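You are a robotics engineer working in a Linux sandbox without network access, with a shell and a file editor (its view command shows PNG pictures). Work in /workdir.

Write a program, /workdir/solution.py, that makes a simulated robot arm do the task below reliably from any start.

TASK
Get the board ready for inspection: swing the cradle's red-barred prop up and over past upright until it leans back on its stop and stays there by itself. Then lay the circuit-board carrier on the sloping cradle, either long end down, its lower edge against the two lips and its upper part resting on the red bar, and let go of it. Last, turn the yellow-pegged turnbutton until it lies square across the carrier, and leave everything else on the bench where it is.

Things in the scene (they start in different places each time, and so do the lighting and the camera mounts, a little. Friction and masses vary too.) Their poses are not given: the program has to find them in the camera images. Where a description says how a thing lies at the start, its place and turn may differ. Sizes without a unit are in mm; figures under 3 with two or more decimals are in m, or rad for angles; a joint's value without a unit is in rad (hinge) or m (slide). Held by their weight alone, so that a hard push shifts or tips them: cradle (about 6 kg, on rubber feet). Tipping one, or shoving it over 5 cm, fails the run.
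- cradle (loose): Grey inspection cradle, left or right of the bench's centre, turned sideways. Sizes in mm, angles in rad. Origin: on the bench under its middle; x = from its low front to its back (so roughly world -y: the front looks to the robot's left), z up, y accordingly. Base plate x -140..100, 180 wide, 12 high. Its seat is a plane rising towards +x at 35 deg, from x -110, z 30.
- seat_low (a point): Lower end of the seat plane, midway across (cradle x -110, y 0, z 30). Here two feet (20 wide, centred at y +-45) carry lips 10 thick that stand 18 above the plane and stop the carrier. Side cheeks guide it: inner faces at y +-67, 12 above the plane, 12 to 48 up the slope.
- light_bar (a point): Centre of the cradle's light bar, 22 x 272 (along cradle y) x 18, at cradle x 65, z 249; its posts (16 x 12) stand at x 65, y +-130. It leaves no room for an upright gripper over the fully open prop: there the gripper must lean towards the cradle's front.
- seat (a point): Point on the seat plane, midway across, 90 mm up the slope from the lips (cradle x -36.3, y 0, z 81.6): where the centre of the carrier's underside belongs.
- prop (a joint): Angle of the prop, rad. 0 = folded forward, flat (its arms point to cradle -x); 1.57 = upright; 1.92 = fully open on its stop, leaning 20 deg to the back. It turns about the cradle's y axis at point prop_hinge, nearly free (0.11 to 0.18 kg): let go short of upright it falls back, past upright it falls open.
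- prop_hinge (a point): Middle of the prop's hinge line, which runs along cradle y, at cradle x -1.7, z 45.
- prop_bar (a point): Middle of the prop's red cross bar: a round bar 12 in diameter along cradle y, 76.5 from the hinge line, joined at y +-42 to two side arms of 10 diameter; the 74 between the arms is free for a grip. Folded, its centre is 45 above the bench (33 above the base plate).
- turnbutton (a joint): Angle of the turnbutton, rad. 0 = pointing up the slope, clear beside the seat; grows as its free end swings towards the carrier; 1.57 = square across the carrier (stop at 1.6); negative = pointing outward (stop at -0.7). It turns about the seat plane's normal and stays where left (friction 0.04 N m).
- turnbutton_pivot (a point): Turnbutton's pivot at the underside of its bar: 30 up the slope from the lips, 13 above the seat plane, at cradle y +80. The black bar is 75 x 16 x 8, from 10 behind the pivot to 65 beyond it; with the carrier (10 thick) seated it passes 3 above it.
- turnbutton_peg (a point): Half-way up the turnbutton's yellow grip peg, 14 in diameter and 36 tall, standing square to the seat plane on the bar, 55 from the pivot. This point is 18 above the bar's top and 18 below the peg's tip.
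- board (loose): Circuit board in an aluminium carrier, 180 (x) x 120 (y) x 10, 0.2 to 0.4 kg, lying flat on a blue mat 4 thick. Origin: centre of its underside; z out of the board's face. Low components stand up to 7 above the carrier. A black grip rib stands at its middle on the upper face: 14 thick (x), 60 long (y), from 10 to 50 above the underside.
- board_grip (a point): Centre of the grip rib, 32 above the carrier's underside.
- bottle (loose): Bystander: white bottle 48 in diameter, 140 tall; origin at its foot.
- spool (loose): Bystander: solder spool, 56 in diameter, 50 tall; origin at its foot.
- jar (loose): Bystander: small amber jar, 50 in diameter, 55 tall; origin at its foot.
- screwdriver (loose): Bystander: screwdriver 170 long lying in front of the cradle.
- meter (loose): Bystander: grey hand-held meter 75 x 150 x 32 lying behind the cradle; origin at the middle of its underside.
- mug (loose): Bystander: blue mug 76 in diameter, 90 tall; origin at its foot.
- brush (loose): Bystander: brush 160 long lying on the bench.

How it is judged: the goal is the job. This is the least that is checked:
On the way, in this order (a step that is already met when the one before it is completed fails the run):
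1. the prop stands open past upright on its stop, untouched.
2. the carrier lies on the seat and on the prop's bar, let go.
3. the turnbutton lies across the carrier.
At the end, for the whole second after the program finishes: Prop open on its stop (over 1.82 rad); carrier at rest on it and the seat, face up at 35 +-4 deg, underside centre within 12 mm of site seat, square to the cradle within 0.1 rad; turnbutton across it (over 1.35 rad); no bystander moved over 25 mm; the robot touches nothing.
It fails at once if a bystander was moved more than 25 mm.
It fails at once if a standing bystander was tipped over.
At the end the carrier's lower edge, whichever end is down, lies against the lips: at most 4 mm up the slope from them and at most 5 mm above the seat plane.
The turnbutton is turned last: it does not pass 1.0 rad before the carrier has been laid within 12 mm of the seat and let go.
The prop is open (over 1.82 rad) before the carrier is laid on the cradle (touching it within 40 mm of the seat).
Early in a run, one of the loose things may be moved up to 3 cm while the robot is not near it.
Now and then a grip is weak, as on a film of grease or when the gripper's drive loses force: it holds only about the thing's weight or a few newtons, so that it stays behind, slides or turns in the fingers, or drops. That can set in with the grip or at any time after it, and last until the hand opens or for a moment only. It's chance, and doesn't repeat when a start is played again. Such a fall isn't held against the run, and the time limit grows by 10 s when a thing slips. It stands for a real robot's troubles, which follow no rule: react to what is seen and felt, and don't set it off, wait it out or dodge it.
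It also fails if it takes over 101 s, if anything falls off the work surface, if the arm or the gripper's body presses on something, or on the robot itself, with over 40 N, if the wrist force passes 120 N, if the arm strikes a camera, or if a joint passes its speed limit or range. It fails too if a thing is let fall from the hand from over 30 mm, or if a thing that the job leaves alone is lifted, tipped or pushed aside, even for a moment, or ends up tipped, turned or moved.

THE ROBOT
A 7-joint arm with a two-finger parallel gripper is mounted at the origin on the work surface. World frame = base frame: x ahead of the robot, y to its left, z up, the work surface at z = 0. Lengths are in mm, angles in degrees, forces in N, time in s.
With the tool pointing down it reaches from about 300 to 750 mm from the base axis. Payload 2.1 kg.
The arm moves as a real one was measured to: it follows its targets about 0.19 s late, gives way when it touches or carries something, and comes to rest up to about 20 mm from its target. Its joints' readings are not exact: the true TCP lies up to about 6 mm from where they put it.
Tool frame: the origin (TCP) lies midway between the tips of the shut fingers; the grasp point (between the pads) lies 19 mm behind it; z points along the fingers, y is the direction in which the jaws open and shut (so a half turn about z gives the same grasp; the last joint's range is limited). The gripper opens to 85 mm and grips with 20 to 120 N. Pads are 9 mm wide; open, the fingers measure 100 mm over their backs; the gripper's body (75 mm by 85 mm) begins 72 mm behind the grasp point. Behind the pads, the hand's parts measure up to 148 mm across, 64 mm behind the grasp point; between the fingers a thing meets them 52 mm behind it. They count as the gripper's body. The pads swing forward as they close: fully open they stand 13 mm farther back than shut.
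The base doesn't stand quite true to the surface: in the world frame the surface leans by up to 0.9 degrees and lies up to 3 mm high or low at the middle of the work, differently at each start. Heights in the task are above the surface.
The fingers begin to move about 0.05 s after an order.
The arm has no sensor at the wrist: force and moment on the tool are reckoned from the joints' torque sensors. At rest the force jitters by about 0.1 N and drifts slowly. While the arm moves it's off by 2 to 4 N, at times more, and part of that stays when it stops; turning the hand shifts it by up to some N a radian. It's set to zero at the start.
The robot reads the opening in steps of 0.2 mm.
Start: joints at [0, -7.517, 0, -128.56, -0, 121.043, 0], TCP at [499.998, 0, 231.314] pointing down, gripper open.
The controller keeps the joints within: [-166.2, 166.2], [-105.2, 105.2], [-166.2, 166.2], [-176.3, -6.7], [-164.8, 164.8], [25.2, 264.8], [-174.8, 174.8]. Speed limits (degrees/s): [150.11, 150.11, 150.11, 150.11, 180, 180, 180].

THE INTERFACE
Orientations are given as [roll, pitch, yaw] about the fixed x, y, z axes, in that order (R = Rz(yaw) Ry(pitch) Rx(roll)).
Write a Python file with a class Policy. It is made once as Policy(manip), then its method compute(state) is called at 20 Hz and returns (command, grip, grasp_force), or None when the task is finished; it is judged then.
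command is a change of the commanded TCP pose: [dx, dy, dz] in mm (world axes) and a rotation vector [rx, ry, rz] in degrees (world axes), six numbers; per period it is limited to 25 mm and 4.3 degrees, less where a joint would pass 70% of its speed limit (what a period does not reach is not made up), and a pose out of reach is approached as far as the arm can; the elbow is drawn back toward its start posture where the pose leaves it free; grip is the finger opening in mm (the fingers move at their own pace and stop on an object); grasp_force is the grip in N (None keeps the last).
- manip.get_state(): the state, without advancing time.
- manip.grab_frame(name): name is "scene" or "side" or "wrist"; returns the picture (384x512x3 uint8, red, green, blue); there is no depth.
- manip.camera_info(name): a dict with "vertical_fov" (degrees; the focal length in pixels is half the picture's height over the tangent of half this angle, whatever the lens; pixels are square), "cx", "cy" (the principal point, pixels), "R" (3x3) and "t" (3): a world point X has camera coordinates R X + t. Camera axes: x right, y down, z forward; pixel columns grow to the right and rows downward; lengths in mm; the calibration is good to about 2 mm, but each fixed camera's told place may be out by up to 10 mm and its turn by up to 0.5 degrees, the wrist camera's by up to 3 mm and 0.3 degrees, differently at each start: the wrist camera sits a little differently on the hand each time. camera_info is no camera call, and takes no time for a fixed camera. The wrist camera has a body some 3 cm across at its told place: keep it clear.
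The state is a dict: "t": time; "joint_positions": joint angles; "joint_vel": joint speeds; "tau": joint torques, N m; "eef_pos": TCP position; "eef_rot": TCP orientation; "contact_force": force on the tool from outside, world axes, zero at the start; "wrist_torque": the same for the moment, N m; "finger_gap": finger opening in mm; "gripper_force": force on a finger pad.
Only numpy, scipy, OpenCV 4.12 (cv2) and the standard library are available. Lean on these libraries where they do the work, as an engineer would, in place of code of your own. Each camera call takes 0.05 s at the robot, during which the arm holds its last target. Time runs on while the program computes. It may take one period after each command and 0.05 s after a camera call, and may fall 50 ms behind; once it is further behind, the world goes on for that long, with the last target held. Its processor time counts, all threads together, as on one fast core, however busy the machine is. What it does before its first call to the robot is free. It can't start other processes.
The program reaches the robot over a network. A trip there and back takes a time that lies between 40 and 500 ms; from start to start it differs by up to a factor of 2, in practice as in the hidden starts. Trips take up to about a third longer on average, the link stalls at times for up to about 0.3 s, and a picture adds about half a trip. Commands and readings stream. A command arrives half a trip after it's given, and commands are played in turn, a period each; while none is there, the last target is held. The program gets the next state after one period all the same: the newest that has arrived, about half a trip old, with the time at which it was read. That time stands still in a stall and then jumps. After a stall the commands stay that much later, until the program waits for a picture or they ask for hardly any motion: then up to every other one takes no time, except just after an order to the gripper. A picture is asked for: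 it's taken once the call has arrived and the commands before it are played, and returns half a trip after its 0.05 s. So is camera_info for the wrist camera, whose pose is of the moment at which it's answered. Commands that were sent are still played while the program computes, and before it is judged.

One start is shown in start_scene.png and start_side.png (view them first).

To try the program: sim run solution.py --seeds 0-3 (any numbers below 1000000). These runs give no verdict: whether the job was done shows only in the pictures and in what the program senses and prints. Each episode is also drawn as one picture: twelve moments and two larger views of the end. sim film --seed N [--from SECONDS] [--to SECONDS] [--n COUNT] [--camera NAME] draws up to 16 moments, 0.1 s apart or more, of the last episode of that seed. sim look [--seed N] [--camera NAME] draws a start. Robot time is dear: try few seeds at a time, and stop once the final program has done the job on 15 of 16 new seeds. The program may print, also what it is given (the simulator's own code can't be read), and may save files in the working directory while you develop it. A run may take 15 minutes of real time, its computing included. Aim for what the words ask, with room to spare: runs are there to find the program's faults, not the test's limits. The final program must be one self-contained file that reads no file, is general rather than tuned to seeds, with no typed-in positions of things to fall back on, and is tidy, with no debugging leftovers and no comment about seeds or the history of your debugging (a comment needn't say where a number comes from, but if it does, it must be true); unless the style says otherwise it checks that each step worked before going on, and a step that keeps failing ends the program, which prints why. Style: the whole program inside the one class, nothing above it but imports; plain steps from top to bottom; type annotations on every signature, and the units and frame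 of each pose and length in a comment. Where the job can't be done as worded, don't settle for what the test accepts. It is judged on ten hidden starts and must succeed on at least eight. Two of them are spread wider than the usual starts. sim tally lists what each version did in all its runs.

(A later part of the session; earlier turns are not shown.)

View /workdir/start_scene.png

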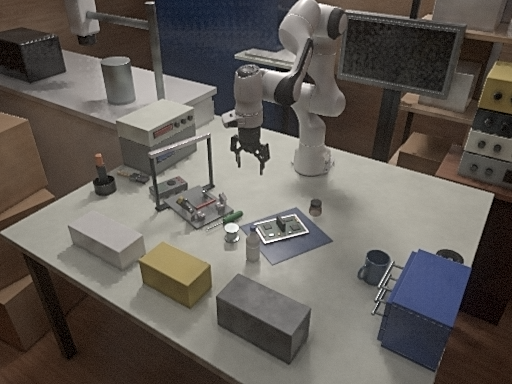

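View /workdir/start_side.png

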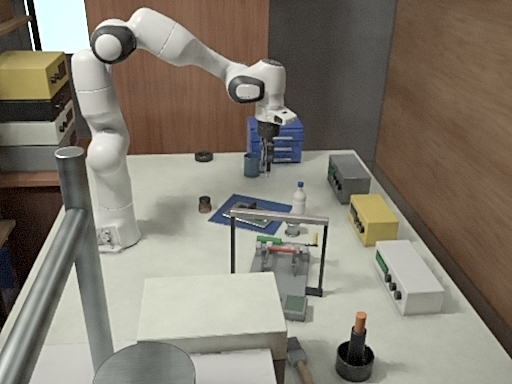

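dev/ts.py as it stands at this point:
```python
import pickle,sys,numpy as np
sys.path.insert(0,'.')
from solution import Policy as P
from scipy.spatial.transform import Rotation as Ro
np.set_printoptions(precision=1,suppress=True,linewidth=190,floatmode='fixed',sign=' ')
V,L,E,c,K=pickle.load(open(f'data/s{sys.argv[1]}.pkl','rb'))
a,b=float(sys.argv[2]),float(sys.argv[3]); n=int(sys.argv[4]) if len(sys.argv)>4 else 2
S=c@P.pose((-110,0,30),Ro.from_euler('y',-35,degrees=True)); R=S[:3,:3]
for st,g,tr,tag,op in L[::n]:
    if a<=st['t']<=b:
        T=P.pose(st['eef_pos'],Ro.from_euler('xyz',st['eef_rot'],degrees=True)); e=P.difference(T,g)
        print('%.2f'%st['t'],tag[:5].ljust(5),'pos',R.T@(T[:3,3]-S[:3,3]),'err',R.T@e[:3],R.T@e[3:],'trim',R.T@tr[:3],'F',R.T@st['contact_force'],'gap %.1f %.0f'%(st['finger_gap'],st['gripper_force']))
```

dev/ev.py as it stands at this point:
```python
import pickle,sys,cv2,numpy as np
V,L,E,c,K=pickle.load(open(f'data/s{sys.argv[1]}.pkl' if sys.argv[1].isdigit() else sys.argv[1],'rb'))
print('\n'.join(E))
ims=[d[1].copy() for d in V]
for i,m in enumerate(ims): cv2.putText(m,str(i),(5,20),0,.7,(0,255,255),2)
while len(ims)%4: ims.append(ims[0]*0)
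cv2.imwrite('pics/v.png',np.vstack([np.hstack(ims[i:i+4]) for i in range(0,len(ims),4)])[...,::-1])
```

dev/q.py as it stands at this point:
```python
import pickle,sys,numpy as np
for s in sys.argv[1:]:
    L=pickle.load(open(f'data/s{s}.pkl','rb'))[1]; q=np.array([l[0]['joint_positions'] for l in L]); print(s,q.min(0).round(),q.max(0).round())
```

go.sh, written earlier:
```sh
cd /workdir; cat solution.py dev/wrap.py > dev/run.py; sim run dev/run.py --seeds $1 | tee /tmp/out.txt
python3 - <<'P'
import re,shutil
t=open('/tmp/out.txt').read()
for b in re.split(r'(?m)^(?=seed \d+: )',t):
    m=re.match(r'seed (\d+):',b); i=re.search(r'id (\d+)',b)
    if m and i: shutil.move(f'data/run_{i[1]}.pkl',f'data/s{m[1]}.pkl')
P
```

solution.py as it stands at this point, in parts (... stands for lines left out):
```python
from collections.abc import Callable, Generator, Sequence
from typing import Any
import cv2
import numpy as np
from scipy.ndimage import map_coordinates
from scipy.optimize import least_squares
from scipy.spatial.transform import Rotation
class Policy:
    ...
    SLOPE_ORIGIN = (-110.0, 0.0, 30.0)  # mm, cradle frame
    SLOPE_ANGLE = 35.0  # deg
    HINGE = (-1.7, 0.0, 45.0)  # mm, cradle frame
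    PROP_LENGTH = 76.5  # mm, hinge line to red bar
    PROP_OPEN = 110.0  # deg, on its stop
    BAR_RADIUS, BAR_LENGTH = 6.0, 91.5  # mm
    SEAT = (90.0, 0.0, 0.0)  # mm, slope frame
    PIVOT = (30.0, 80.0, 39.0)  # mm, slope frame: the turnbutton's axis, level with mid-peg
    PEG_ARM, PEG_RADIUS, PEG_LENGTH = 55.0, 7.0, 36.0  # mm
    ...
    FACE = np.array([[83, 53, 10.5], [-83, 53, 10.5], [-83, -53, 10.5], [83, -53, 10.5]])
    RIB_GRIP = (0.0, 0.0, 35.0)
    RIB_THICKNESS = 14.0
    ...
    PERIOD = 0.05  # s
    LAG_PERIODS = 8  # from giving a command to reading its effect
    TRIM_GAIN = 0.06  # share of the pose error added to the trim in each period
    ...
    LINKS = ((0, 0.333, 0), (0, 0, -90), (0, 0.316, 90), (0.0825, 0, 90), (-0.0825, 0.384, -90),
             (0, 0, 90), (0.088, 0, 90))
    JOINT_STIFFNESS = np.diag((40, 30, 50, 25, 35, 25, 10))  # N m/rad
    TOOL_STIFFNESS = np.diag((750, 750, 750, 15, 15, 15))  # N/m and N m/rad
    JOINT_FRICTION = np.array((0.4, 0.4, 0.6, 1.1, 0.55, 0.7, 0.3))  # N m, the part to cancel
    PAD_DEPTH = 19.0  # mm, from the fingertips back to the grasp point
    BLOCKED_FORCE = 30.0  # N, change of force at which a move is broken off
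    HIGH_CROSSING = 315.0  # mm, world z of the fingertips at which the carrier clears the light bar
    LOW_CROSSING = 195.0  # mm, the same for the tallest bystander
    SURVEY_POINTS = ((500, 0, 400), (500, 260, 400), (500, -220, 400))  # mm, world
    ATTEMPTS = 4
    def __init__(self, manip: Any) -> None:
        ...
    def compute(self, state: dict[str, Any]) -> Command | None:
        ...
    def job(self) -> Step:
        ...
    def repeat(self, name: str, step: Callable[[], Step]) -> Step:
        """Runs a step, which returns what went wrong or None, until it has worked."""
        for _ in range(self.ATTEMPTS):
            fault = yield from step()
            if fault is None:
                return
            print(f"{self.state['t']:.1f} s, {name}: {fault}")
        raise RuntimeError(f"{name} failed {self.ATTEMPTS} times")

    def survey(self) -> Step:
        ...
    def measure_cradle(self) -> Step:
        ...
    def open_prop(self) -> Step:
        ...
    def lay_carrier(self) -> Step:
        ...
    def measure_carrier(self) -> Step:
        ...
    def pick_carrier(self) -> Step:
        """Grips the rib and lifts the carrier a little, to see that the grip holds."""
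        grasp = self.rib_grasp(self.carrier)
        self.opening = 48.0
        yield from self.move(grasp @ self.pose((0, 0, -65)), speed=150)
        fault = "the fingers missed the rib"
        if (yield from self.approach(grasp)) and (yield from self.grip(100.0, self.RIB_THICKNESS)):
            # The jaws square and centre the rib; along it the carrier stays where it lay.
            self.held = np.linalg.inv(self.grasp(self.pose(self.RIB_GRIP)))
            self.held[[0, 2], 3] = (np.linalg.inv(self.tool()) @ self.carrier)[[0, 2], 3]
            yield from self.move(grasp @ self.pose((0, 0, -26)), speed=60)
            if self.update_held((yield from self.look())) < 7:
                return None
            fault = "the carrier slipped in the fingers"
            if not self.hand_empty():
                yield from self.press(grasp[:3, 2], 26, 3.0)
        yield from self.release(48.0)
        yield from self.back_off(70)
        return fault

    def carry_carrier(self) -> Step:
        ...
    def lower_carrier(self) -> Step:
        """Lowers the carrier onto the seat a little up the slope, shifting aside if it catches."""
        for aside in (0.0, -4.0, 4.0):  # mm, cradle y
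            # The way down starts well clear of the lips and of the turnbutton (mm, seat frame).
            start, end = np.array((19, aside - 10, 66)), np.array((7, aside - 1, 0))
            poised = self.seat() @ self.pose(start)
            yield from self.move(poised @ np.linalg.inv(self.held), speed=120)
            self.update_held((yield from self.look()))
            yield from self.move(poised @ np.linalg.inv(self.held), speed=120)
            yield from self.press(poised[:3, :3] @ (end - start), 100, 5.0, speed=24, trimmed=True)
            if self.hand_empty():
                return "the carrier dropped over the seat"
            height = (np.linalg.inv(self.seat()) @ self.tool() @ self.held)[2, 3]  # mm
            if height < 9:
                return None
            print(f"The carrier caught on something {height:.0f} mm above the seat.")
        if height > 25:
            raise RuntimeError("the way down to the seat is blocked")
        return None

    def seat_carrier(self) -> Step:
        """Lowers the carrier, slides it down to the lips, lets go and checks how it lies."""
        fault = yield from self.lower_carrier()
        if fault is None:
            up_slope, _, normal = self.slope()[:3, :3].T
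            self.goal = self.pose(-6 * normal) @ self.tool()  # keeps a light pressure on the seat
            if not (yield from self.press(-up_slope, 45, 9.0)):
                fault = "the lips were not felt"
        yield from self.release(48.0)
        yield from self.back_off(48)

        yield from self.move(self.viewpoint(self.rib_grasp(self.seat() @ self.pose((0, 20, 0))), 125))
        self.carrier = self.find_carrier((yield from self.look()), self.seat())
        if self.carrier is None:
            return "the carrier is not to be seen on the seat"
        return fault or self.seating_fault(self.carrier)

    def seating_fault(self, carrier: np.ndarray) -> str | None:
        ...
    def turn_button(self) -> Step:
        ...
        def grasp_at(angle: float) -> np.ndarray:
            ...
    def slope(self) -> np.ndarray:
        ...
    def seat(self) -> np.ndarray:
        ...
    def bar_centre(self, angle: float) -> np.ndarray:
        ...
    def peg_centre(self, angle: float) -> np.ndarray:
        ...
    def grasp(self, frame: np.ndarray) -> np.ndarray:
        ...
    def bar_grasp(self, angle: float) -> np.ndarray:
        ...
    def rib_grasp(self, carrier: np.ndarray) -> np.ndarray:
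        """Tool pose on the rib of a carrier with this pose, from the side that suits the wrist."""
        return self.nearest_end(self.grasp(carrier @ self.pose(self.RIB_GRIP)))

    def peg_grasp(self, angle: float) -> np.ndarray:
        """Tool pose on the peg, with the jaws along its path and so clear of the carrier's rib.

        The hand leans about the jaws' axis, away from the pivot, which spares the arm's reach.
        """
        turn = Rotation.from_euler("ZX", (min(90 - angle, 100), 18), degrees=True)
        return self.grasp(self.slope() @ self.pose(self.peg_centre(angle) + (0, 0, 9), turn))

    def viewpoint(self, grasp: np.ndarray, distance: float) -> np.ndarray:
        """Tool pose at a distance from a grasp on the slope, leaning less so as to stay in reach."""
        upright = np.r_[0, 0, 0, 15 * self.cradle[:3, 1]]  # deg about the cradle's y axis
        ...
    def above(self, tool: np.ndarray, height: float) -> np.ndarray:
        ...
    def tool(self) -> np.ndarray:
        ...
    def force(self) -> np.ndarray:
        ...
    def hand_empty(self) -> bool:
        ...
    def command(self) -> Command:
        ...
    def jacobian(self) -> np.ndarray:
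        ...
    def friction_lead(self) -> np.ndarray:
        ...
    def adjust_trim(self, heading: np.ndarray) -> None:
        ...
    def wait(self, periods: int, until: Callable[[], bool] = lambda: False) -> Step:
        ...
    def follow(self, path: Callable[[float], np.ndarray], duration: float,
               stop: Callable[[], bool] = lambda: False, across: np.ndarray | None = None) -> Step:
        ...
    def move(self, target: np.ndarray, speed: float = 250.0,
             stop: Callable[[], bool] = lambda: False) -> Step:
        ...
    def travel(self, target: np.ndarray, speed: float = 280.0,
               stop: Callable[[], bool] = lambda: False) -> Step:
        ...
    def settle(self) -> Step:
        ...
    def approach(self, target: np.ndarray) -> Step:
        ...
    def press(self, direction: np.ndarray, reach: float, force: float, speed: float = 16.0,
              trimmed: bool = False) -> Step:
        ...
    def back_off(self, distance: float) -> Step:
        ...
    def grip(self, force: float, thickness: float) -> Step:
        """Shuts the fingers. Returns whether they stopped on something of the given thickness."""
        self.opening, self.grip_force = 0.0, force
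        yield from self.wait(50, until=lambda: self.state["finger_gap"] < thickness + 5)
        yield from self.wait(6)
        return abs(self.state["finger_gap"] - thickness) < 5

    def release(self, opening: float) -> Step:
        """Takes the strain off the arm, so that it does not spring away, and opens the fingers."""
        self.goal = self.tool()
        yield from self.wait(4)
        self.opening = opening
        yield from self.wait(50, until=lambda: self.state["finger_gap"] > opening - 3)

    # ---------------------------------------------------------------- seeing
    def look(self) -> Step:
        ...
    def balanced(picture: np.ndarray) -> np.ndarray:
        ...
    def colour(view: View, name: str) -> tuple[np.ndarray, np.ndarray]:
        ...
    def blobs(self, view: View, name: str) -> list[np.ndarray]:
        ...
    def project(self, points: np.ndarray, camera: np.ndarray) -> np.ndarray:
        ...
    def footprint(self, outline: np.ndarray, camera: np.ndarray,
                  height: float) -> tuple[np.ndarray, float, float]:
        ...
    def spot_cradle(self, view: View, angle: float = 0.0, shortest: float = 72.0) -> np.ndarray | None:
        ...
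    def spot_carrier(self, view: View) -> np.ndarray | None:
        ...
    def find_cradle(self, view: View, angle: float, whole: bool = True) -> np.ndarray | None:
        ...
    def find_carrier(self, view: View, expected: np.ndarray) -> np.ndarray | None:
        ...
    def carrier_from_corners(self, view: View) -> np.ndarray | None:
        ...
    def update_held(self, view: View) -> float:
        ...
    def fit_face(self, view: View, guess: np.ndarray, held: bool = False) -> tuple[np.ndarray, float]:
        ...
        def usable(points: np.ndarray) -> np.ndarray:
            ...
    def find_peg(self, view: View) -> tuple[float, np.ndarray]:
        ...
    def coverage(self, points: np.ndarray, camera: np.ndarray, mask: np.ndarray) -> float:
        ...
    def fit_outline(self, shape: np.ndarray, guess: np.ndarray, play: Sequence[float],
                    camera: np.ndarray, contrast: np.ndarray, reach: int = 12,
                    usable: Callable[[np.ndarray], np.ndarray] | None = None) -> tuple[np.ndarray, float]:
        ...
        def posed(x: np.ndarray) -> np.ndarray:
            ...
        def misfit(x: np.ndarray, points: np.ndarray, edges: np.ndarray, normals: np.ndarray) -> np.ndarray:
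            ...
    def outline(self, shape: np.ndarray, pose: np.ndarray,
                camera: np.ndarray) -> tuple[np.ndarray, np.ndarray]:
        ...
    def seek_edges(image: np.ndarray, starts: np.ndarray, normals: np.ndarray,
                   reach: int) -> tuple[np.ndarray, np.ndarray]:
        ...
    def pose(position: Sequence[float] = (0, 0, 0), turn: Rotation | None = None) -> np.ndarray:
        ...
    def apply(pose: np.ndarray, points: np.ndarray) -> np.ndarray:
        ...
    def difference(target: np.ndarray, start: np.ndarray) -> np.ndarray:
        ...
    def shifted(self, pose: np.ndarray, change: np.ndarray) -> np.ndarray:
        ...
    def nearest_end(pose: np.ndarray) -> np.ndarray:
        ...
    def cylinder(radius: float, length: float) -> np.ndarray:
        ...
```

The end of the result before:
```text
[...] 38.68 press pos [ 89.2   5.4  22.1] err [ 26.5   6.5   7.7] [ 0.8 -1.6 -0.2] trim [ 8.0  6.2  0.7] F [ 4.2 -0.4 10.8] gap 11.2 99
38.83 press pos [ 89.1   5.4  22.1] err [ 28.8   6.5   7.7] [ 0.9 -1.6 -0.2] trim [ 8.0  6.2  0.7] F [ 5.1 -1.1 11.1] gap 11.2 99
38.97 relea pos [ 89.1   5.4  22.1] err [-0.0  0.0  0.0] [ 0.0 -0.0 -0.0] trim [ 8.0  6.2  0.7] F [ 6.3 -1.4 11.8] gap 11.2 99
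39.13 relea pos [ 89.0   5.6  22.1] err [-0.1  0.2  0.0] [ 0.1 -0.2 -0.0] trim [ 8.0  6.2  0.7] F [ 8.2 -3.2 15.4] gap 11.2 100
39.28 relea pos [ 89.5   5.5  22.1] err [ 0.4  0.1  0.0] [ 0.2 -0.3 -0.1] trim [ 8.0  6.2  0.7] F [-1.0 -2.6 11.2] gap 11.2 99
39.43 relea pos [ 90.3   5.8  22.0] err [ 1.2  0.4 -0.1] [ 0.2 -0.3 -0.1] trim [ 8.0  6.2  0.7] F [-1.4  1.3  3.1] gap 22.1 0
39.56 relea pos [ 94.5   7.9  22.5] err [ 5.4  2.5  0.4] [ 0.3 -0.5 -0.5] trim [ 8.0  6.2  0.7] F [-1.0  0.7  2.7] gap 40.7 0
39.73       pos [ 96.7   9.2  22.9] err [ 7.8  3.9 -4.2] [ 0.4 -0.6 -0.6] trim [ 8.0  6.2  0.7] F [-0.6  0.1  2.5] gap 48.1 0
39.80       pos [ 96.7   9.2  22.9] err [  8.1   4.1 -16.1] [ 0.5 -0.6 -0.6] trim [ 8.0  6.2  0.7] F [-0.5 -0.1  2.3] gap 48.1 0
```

```bash
cd /workdir; for a in "5 39 42.8 44.7 45.5" "6 42.5 46.5 48.4 49.2" "7 36.5 40.4 41.9 42.8" "8 33 36.7 39 39.9" "9 37.2 41.1 42.7 43.6"; do set -- $a; for t in $2 $3 $4 $5; do python3 dev/ts.py $1 $t 200 1 2>/dev/null| head -1; done; echo; done
```

```text
39.42       pos [106.2  -3.3  73.2] err [-3.8  5.1 -6.2] [ 1.3 -0.4 -0.7] trim [ 0.5  2.0  1.0] F [-5.4  0.7 -3.0] gap 11.4 98
42.82 press pos [ 96.0   1.9  15.4] err [ 2.4  0.4  5.6] [ 0.1  0.2 -0.0] trim [ 5.2 -5.4 -0.9] F [-4.1 -0.4  3.7] gap 11.4 99
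44.71 relea pos [ 92.5   0.6  16.7] err [-0.0  0.0  0.2] [ 0.0 -0.1 -0.0] trim [ 5.2 -5.4 -0.9] F [ 5.8  0.0  3.5] gap 11.4 99
45.52       pos [ 94.8   0.7  14.2] err [  2.3   0.2 -28.7] [-0.1 -0.4 -0.1] trim [ 5.2 -5.4 -0.9] F [-4.0  0.8 -0.1] gap 48.1 0

42.51       pos [ 100.1    0.1   75.8] err [-10.1   8.2  -5.2] [ 0.2  0.9  0.8] trim [-1.2  2.0  1.3] F [-1.6 -0.4 -5.1] gap 10.9 98
46.50 press pos [ 98.9   1.4  19.6] err [ 3.3  0.4  6.0] [ 0.0 -0.0 -0.1] trim [ 3.6  5.2  0.9] F [-1.2 -2.1  1.2] gap 10.9 99
48.40 relea pos [ 91.0   6.2  20.6] err [-0.1  0.0  0.0] [-0.0 -0.0 -0.1] trim [ 3.6  5.2  0.9] F [ 9.6 -1.1  3.0] gap 10.9 99
49.20       pos [ 93.1   9.8  19.3] err [ 2.1  3.8 -9.7] [ 0.4  0.3 -0.7] trim [ 3.6  5.2  0.9] F [ 0.9 -0.8 -2.8] gap 48.1 0

36.52       pos [100.8  -1.2  72.9] err [-7.8  6.4 -6.0] [ 1.0  0.4 -0.5] trim [-1.0  2.3 -0.1] F [-2.8 -0.3 -2.7] gap 11.2 98
40.43 press pos [ 94.2   3.5  15.2] err [ 3.0  1.2  5.9] [ 0.3  0.3 -0.0] trim [ 4.2 -3.7 -1.9] F [-1.0  0.1  5.4] gap 11.2 99
41.92 relea pos [ 90.6   2.8  15.7] err [-0.1  0.0  0.2] [ 0.0 -0.1 -0.0] trim [ 4.2 -3.7 -1.9] F [ 8.5 -1.2  3.9] gap 11.2 99
42.82       pos [ 92.1   4.2  14.4] err [  1.1   1.7 -36.7] [ 0.0 -0.2 -0.1] trim [ 4.2 -3.7 -1.9] F [-0.1 -0.8 -2.6] gap 48.1 0

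33.03       pos [ 98.6 -10.6  73.0] err [-10.2  -0.3  -7.8] [-0.6  0.9 -0.0] trim [-0.2  1.8  1.6] F [-3.1  1.0 -0.4] gap 11.2 98
36.74 press pos [98.8 -0.0 20.3] err [ 4.9  1.1  6.0] [ 0.2 -0.3 -0.2] trim [ 8.0  6.2  0.7] F [-3.2 -0.8  9.1] gap 11.2 99
39.03 relea pos [ 89.0   5.5  22.1] err [-0.1  0.1  0.0] [ 0.0 -0.1 -0.0] trim [ 8.0  6.2  0.7] F [ 7.4 -2.0 13.4] gap 11.2 99
39.97       pos [ 96.2   9.7  23.2] err [  7.9   4.7 -25.3] [ 0.5 -0.6 -0.6] trim [ 8.0  6.2  0.7] F [-0.5  0.4  2.2] gap 48.1 0

37.59       pos [103.5  -3.3  74.6] err [-7.1  5.5 -5.3] [ 1.0  0.2 -0.8] trim [-0.6  2.5  0.7] F [-3.3 -0.3 -2.2] gap 11.2 98
41.13 press pos [98.8 -0.4 17.9] err [ 4.0  1.3  5.9] [ 0.3  0.2 -0.1] trim [ 1.7 -0.6 -0.2] F [-0.5 -1.2  6.5] gap 11.2 99
42.74 relea pos [92.4 -0.4 18.0] err [ 0.1  0.0  0.0] [-0.0 -0.2 -0.0] trim [ 1.7 -0.6 -0.2] F [ 6.1 -2.4  4.8] gap 11.2 99
43.63       pos [ 93.5   3.1  18.5] err [  1.2   3.6 -35.0] [ 0.2  0.0 -0.2] trim [ 1.7 -0.6 -0.2] F [-1.4  0.4 -1.6] gap 48.1 0
```

```bash
cd /workdir; python3 - <<'E'
s=open('solution.py').read()
def rep(a,b):
    global s
    assert a in s,a
    s=s.replace(a,b)
rep('''        if fault is None:
            up_slope, _, normal = self.slope()[:3, :3].T
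''','''        up_slope, _, normal = self.slope()[:3, :3].T
        if fault is None:
            self.trim /= 2  # part of it was for the carrier's weight and the friction going down
''')
rep('''        yield from self.release(48.0)
        yield from self.back_off(48)''','''        yield from self.release(48.0, preload=-5 * up_slope)
        yield from self.back_off(48)''')
rep('''opening: float) -> Step:
        """Takes the strain off the arm, so that it does not spring away, and opens the fingers."""
        self.goal = self.tool()''','''opening: float, preload: Sequence[float] = (0, 0, 0)) -> Step:
        """Opens the fingers, first easing the arm's strain to `preload` (mm, world) lest it spring."""
        self.goal = self.pose(preload) @ self.tool()''')
rep('height < 9:','height < 10:')
rep('''        The hand leans about the jaws' axis, away from the pivot, which spares the arm's reach.
        """
        turn = Rotation.from_euler("ZX", (min(90 - angle, 100), 18), degrees=True)''','''        Where the arm is stretched, the hand leans about the jaws' axis, away from the pivot.
        """
        wrist = self.apply(self.seat(), np.array((0, 0, 300)))  # mm, world
        lean = np.interp(np.linalg.norm(wrist[:2]), (560, 680), (0, 18))
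        turn = Rotation.from_euler("ZX", (min(90 - angle, 100), lean), degrees=True)''')
open('solution.py','w').write(s)
E
cat > dev/inject.py <<'E'

Logged = Policy
class Policy(Logged):
    """Opens the fingers briefly mid-swing and mid-carry; fakes a stale cradle pose."""
    MODE='@MODE@'
    n=0; phase=''; done=()
    def open_prop(s):
        s.phase='prop'; s.n=0; r=yield from super().open_prop(); s.phase=''; return r
    def carry_carrier(s):
        s.phase='carry'; s.n=0
        if 'moved' in s.MODE and 'moved' not in s.done:
            s.done+=('moved',); d=s.pose((18,-20,0)); s.cradle=d@s.cradle; s.landmark=d@s.landmark
        r=yield from super().carry_carrier(); s.phase=''; return r
    def compute(s,st):
        r=super().compute(st)
        if r is None: return r
        if s.opening==0: s.n+=1
        for ph,k in (('prop',42),('carry',@K@)):
            if ph in s.MODE and s.phase==ph and ph not in s.done and s.n>=k:
                if s.n>=k+8: s.done+=(ph,)
                return (r[0],30.0,r[2])
        return r
E
cat > dev/goi.sh <<'E'
cd /workdir; cp dev/wrap.py /tmp/wrap.bak; sed "s/@MODE@/$2/; s/@K@/$3/" dev/inject.py >> dev/wrap.py; bash dev/go.sh $1; cp /tmp/wrap.bak dev/wrap.py
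E
bash dev/goi.sh 8 prop,moved 0; python3 dev/ev.py 8 | grep -v -e release -e grip -e look; python3 dev/q.py 8; bash dev/goi.sh 9 carry 45;  python3 dev/ev.py 9 | grep -v -e release -e grip
```

View /workdir/pics/v.png

```text
seed 8: ran (58.98 s, 0.44 s of it while the program computed)
  peaks (forces smoothed over 0.04 s; joint_speed as a share of its limit): {'wrist_N': 13.98, 'joint_speed': 0.6}
  printed:
    id 282114
    The cradle has been moved.
    Done at 57.5 s.
seed 8 drawn, picture: /workdir/pics/film_22_8.png
1 run
5.5 CRADLE [ 454.1 -289.1    0.   -79.6] [-4.5  4.9 -2.4  1.4]
8.7 approach -> True err(tool) [-0.2  0.7  1.2] [ 0.  -0.1 -0.1] F(tool) [ 1.1  0.6 -1.6]  gap 38.08 gf 0
16.8 CRADLE [ 458.  -283.7   -2.4  -78.2] [3.8 0.2 0.  0.3]
20.4 CARRIER (array([540.5, 156.4,   3. ]), array([-0.5,  1.3]), array([-1.6,  5.3, -1.5]))
24.0 approach -> True err(tool) [-1.1 -0.4 -0.1] [ 0.3 -0.4 -0.1] F(tool) [ 2.7  5.8 -0.2]  gap 48.08 gf 0
26.5 HELD 2.3 [ 0.3  0.6  1.1  0.  -0.  -0. ]
31.9 HELD 0.17 [ 0.3  0.4  1.2  0.   0.  -0.1]
31.9 CRADLE [ 476.  -303.7   -2.4  -78.2] [-20.7 -16.2   0.    0.2]
33.8 HELD 0.37 [ 0.1  0.4  1.6 -0.  -0.  -0.1]
37.0 press -> True err(tool) [ 0.8  0.7 -5.9] [-0.1  0.2  0. ] F(tool) [ -0.4  -2.2 -10.1] [ 7.6 -0.   5.2] gap 11.19 gf 99
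39.1 press -> True err(tool) [ 5.7 27.  -7.5] [-1.7  0.8  0. ] F(tool) [ -0.9   7.1 -13.4] [0.6 5.8 6.8] gap 11.19 gf 99
42.8 CARRIER (array([ 454.2, -246.8,   83. ]), array([-6.6, 32.2]), array([6.6, 0.8, 3.8]))
42.8 SEATED [ 2.7  6.6  2.8 -0.1 -0.1  0.1]
45.5 PEG -0.16 [-0.4  1.9 -1.4]
49.3 approach -> True err(tool) [0.2 0.2 2.5] [ 0.1  0.  -0.1] F(tool) [ 2.2  9.2 -2.7]  gap 34.03 gf 0
57.5 PEG 89.47 [ 2.5  0.5 -0. ]
8 [ -22.  -14.  -14. -151.  -74.   96.  -69.] [  16.   22.   11. -107.    1.  161.   40.]
seed 9: ran (76.12 s, 0.72 s of it while the program computed)
  peaks (forces smoothed over 0.04 s; joint_speed as a share of its limit): {'wrist_N': 9.78, 'joint_speed': 0.41}
  printed:
    id 239934
    32.6 s, laying the carrier: the carrier dropped on the way
    Done at 74.7 s.
seed 9 drawn, picture: /workdir/pics/film_23_9.png
1 run
1.6 look 0 q [   0.  -10.   -0. -107.    0.   96.   -0.] err 5
3.7 look 1 q [ 17.   2.  11. -93.  -0.  95.  28.] err 5
7.0 look 2 q [  42.   25.    4. -104.  -15.  117.   51.] err 4
7.0 CRADLE [450.2 297.1   0.  -86.4] [-1.1 -7.4 -4.3  0.1]
10.6 approach -> True err(tool) [-0.7  0.9  0.6] [-0.2 -0.  -0. ] F(tool) [-0.7  0.   0.7]  gap 38.08 gf 0
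17.7 look 3 q [ 52.  21.  -5. -95. -13. 102.  49.] err 7
17.7 CRADLE [442.8 297.8  -4.3 -86.3] [ 2.8  1.1  0.  -0.2]
22.4 look 4 q [  -3.    3.  -15. -127.    1.  129.   34.] err 5
22.4 CARRIER (array([ 500.9, -144.7,    3.4]), array([1.1, 0.4]), array([ 1.1,  1.9, -1.1]))
26.5 approach -> True err(tool) [-0.7 -1.3  0.2] [ 0.1 -0.1 -0. ] F(tool) [-0.2  3.1  0.8]  gap 48.08 gf 0
28.6 look 5 q [ -13.   16.   -3. -132.    0.  147.   36.] err 9
28.6 HELD 2.15 [-1.5 -1.1  2.  -0.  -0.   0.3]
32.6 look 6 q [  -7.  -10.    5. -118.    1.  109.   36.] err 5
34.5 look 7 q [  -2.  -10.    2. -106.    1.   97.    0.] err 8
37.8 look 8 q [ -14.    4.   -4. -125.    0.  129.   33.] err 5
37.8 CARRIER (array([ 509. , -145.8,    3.3]), array([ 0.9, -0.3]), array([ 0.3,  2.1, -1.2]))
41.7 approach -> True err(tool) [-1.3  0.7  0.2] [-0.2 -0.2 -0.1] F(tool) [0.6 3.1 1.4]  gap 48.08 gf 0
43.7 look 9 q [ -15.   17.   -1. -130.    1.  146.   34.] err 10
43.7 HELD 1.85 [-1.2 -1.1  1.4 -0.  -0.  -0. ]
50.7 look 10 q [ 40.  29.   5. -86. -18. 101.  47.] err 13
50.7 HELD 0.08 [-1.2 -1.2  1.4  0.   0.  -0.1]
50.7 CRADLE [442.8 297.8  -4.3 -86.3] [ 3.5 -1.   0.  -0.1]
52.5 look 11 q [ 53.  31.  -2. -91. -22.  95.  55.] err 11
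52.5 HELD 0.17 [-1.4 -1.4  1.5 -0.   0.  -0.1]
55.7 press -> True err(tool) [-2.9  2.9 -7. ] [-0.1 -0.2  0.1] F(tool) [-0.8 -2.4 -2. ] [ 9.3 -3.5  3.9] gap 11.19 gf 99
57.3 press -> True err(tool) [ 1.7 17.2 -6. ] [0.  0.2 0.1] F(tool) [-1.8  6.7 -4.7] [ 0.9 -1.8  4. ] gap 11.19 gf 99
60.8 look 12 q [ 53.  22.  -8. -92. -12. 100.  45.] err 5
60.8 CARRIER (array([439.4, 334.5,  79.7]), array([-1.8, 32.7]), array([-1. ,  0.5,  2.3]))
60.8 SEATED [ 0.8 -1.   2.2 -0.3  0.2  0. ]
63.4 look 13 q [ 43.  32.   0. -83. -14. 101. -46.] err 3
63.4 PEG -8.43 [ 0.1 -0.2  0.1]
66.4 approach -> True err(tool) [-0.6 -0.6  1.2] [ 0.2  0.  -0.1] F(tool) [ 4.9 -2.1  0.5]  gap 34.03 gf 0
74.7 look 14 q [  66.   22.  -14. -107.  -23.  121.   60.] err 3
74.7 PEG 92.62 [0.9 0.  0. ]
```

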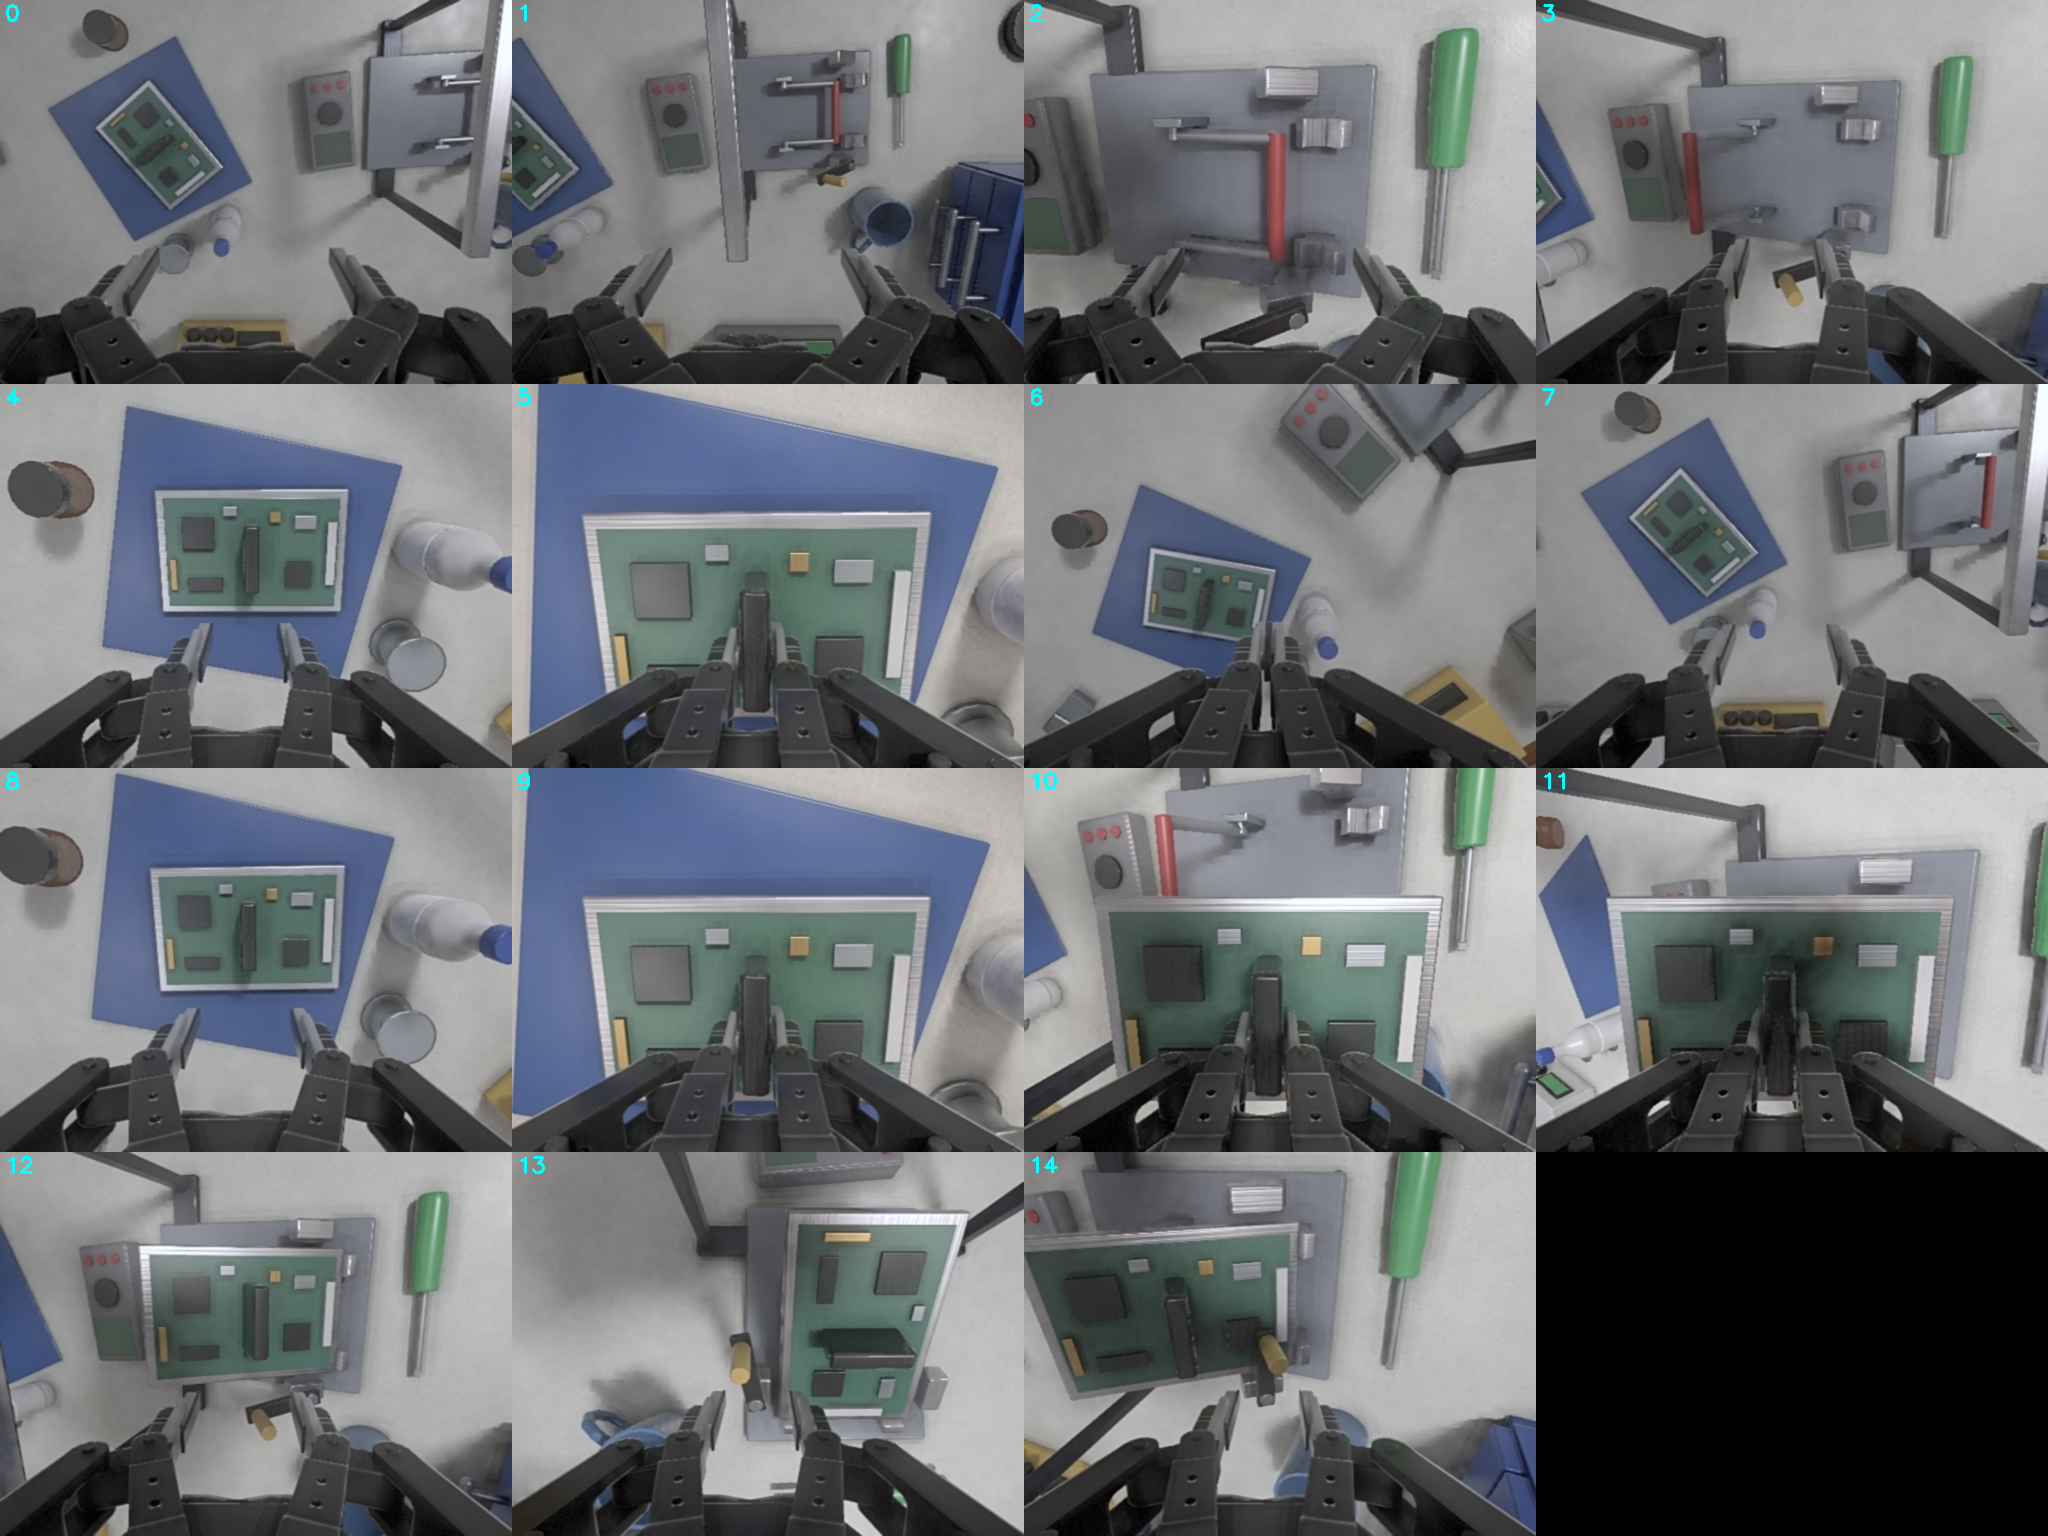

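```bash
cd /workdir; sed -i "s/('prop',42)/('prop',34)/; s/r\[0\],30.0/r[0],65.0/" dev/inject.py; bash dev/goi.sh 10 prop,carry 58; python3 dev/ev.py 10 | grep -v -e release -e grip
```

View /workdir/pics/v.png

```text
seed 10: ran (77.5 s, 0.69 s of it while the program computed)
  peaks (forces smoothed over 0.04 s; joint_speed as a share of its limit): {'wrist_N': 12.25, 'joint_speed': 0.36}
  printed:
    id 287216
    14.9 s, opening the prop: the bar is not on its stop
    38.5 s, laying the carrier: the carrier dropped on the way
    Done at 76.0 s.
seed 10 drawn, picture: /workdir/pics/film_24_10.png
1 run
1.6 look 0 q [  -0.  -11.   -0. -107.   -0.   97.   -0.] err 3
4.5 look 1 q [ -11.    8.   -6. -132.  -22.  138.   16.] err 7
4.5 CRADLE [ 461.8 -290.2    0.  -105.8] [-3.5 -1.2 -3.6  0.5]
7.3 approach -> True err(tool) [-1.2 -0.2  0.6] [-0.  -0.4  0. ] F(tool) [-0.2  0.6 -0. ]  gap 38.08 gf 0
13.5 look 2 q [ -11.    0.   -3. -125.  -25.  122.   16.] err 10
13.5 CRADLE [ 461.6 -286.5   -3.6 -105.3] [-117.3   -2.5   -0.    -2.8]
14.9 look 3 q [ -13.    8.   -3. -132.  -22.  139.   16.] err 5
14.9 CRADLE [ 461.6 -286.5   -3.6 -105.3] [-0.1 -0.1 -0.1 -0.1]
17.5 approach -> True err(tool) [-1.   0.   1.1] [ 0.  -0.3  0. ] F(tool) [-0.5  0.4  1.4]  gap 38.08 gf 0
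24.4 look 4 q [ -11.    0.   -2. -125.  -25.  122.   16.] err 9
24.4 CRADLE [ 461.5 -286.4   -3.6 -105.4] [ 4.9  0.5 -0.   0.1]
27.7 look 5 q [   5.    7.    8. -120.   -1.  128.   -2.] err 2
27.7 CARRIER (array([533.9, 128.6,   3. ]), array([0.8, 0.6]), array([ 0.1,  5.4, -1.5]))
31.4 approach -> True err(tool) [-0.9  1.1  0.3] [-0.  -0.2  0. ] F(tool) [-0.7  0.2 -0.2]  gap 48.08 gf 0
33.6 look 6 q [  12.   19.    2. -126.   -2.  145.   -1.] err 9
33.6 HELD 2.39 [ 1.8 -1.2  1.7 -0.  -0.  -0.1]
38.5 look 7 q [  -7.    9.  -10. -115.  -16.  124.    9.] err 3
41.2 look 8 q [  -4.  -10.    4. -106.    0.   97.   -0.] err 9
43.6 look 9 q [  -7.   14.   -1. -111.    0.  125.   -8.] err 3
43.6 CARRIER (array([578.7, -79.9,   5.9]), array([5.4, 2.9]), array([-3.3,  5.9,  1.4]))
47.1 approach -> True err(tool) [ 0.2 -0.6 -0.7] [ 0.1 -0.1  0.1] F(tool) [-0.2  0.2  0.2]  gap 48.08 gf 0
49.1 look 10 q [  -5.   27.   -2. -112.   -4.  133.   -3.] err 12
49.1 HELD 0.91 [ 1.9 -1.3 -0.1  0.   0.  -0.2]
53.0 look 11 q [  -9.   10.   -6. -116.  -23.  124.   14.] err 6
53.0 HELD 7.83 [ 2.  -0.1 -7.9  0.  -0.  -0. ]
53.0 CRADLE [ 461.5 -286.4   -3.6 -105.4] [ 4.9 -1.7  0.   0.1]
54.7 look 12 q [  -5.    6.   -3. -129.  -42.  122.   33.] err 12
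54.7 HELD 0.15 [ 1.9 -0.1 -7.8 -0.  -0.   0.1]
57.9 press -> True err(tool) [-0.4  1.3 -8.5] [0.  0.1 0. ] F(tool) [-1.9 -0.6 -2.5] [ 7.7 -0.9  5.5] gap 10.71 gf 103
59.7 press -> True err(tool) [ 2.5 21.8 -6.5] [-0.1  0.5  0.1] F(tool) [-2.8  8.6 -6.4] [1.6 1.8 6. ] gap 10.71 gf 104
62.5 look 13 q [  -8.    3.   -6. -121.  -24.  122.   15.] err 12
62.5 CARRIER (array([ 473.2, -252.9,   81. ]), array([ 9. , 31.2]), array([ 2.1, -1.5,  3. ]))
62.5 SEATED [ 2.5  2.4  2.  -0.4  0.5  0.1]
65.2 look 14 q [  -5.   19.   -2. -109.  -38.  117.  -60.] err 3
65.2 PEG 3.73 [ 0.7  2.  -1.5]
68.1 approach -> True err(tool) [ 0.8 -1.   0.7] [ 0.2 -0.1 -0.1] F(tool) [-3.9  0.4  0.6]  gap 34.03 gf 0
76.0 look 15 q [   0.    9.  -10. -123.  -23.  128.   20.] err 6
76.0 PEG 88.16 [-0.2  0.1  0. ]
```

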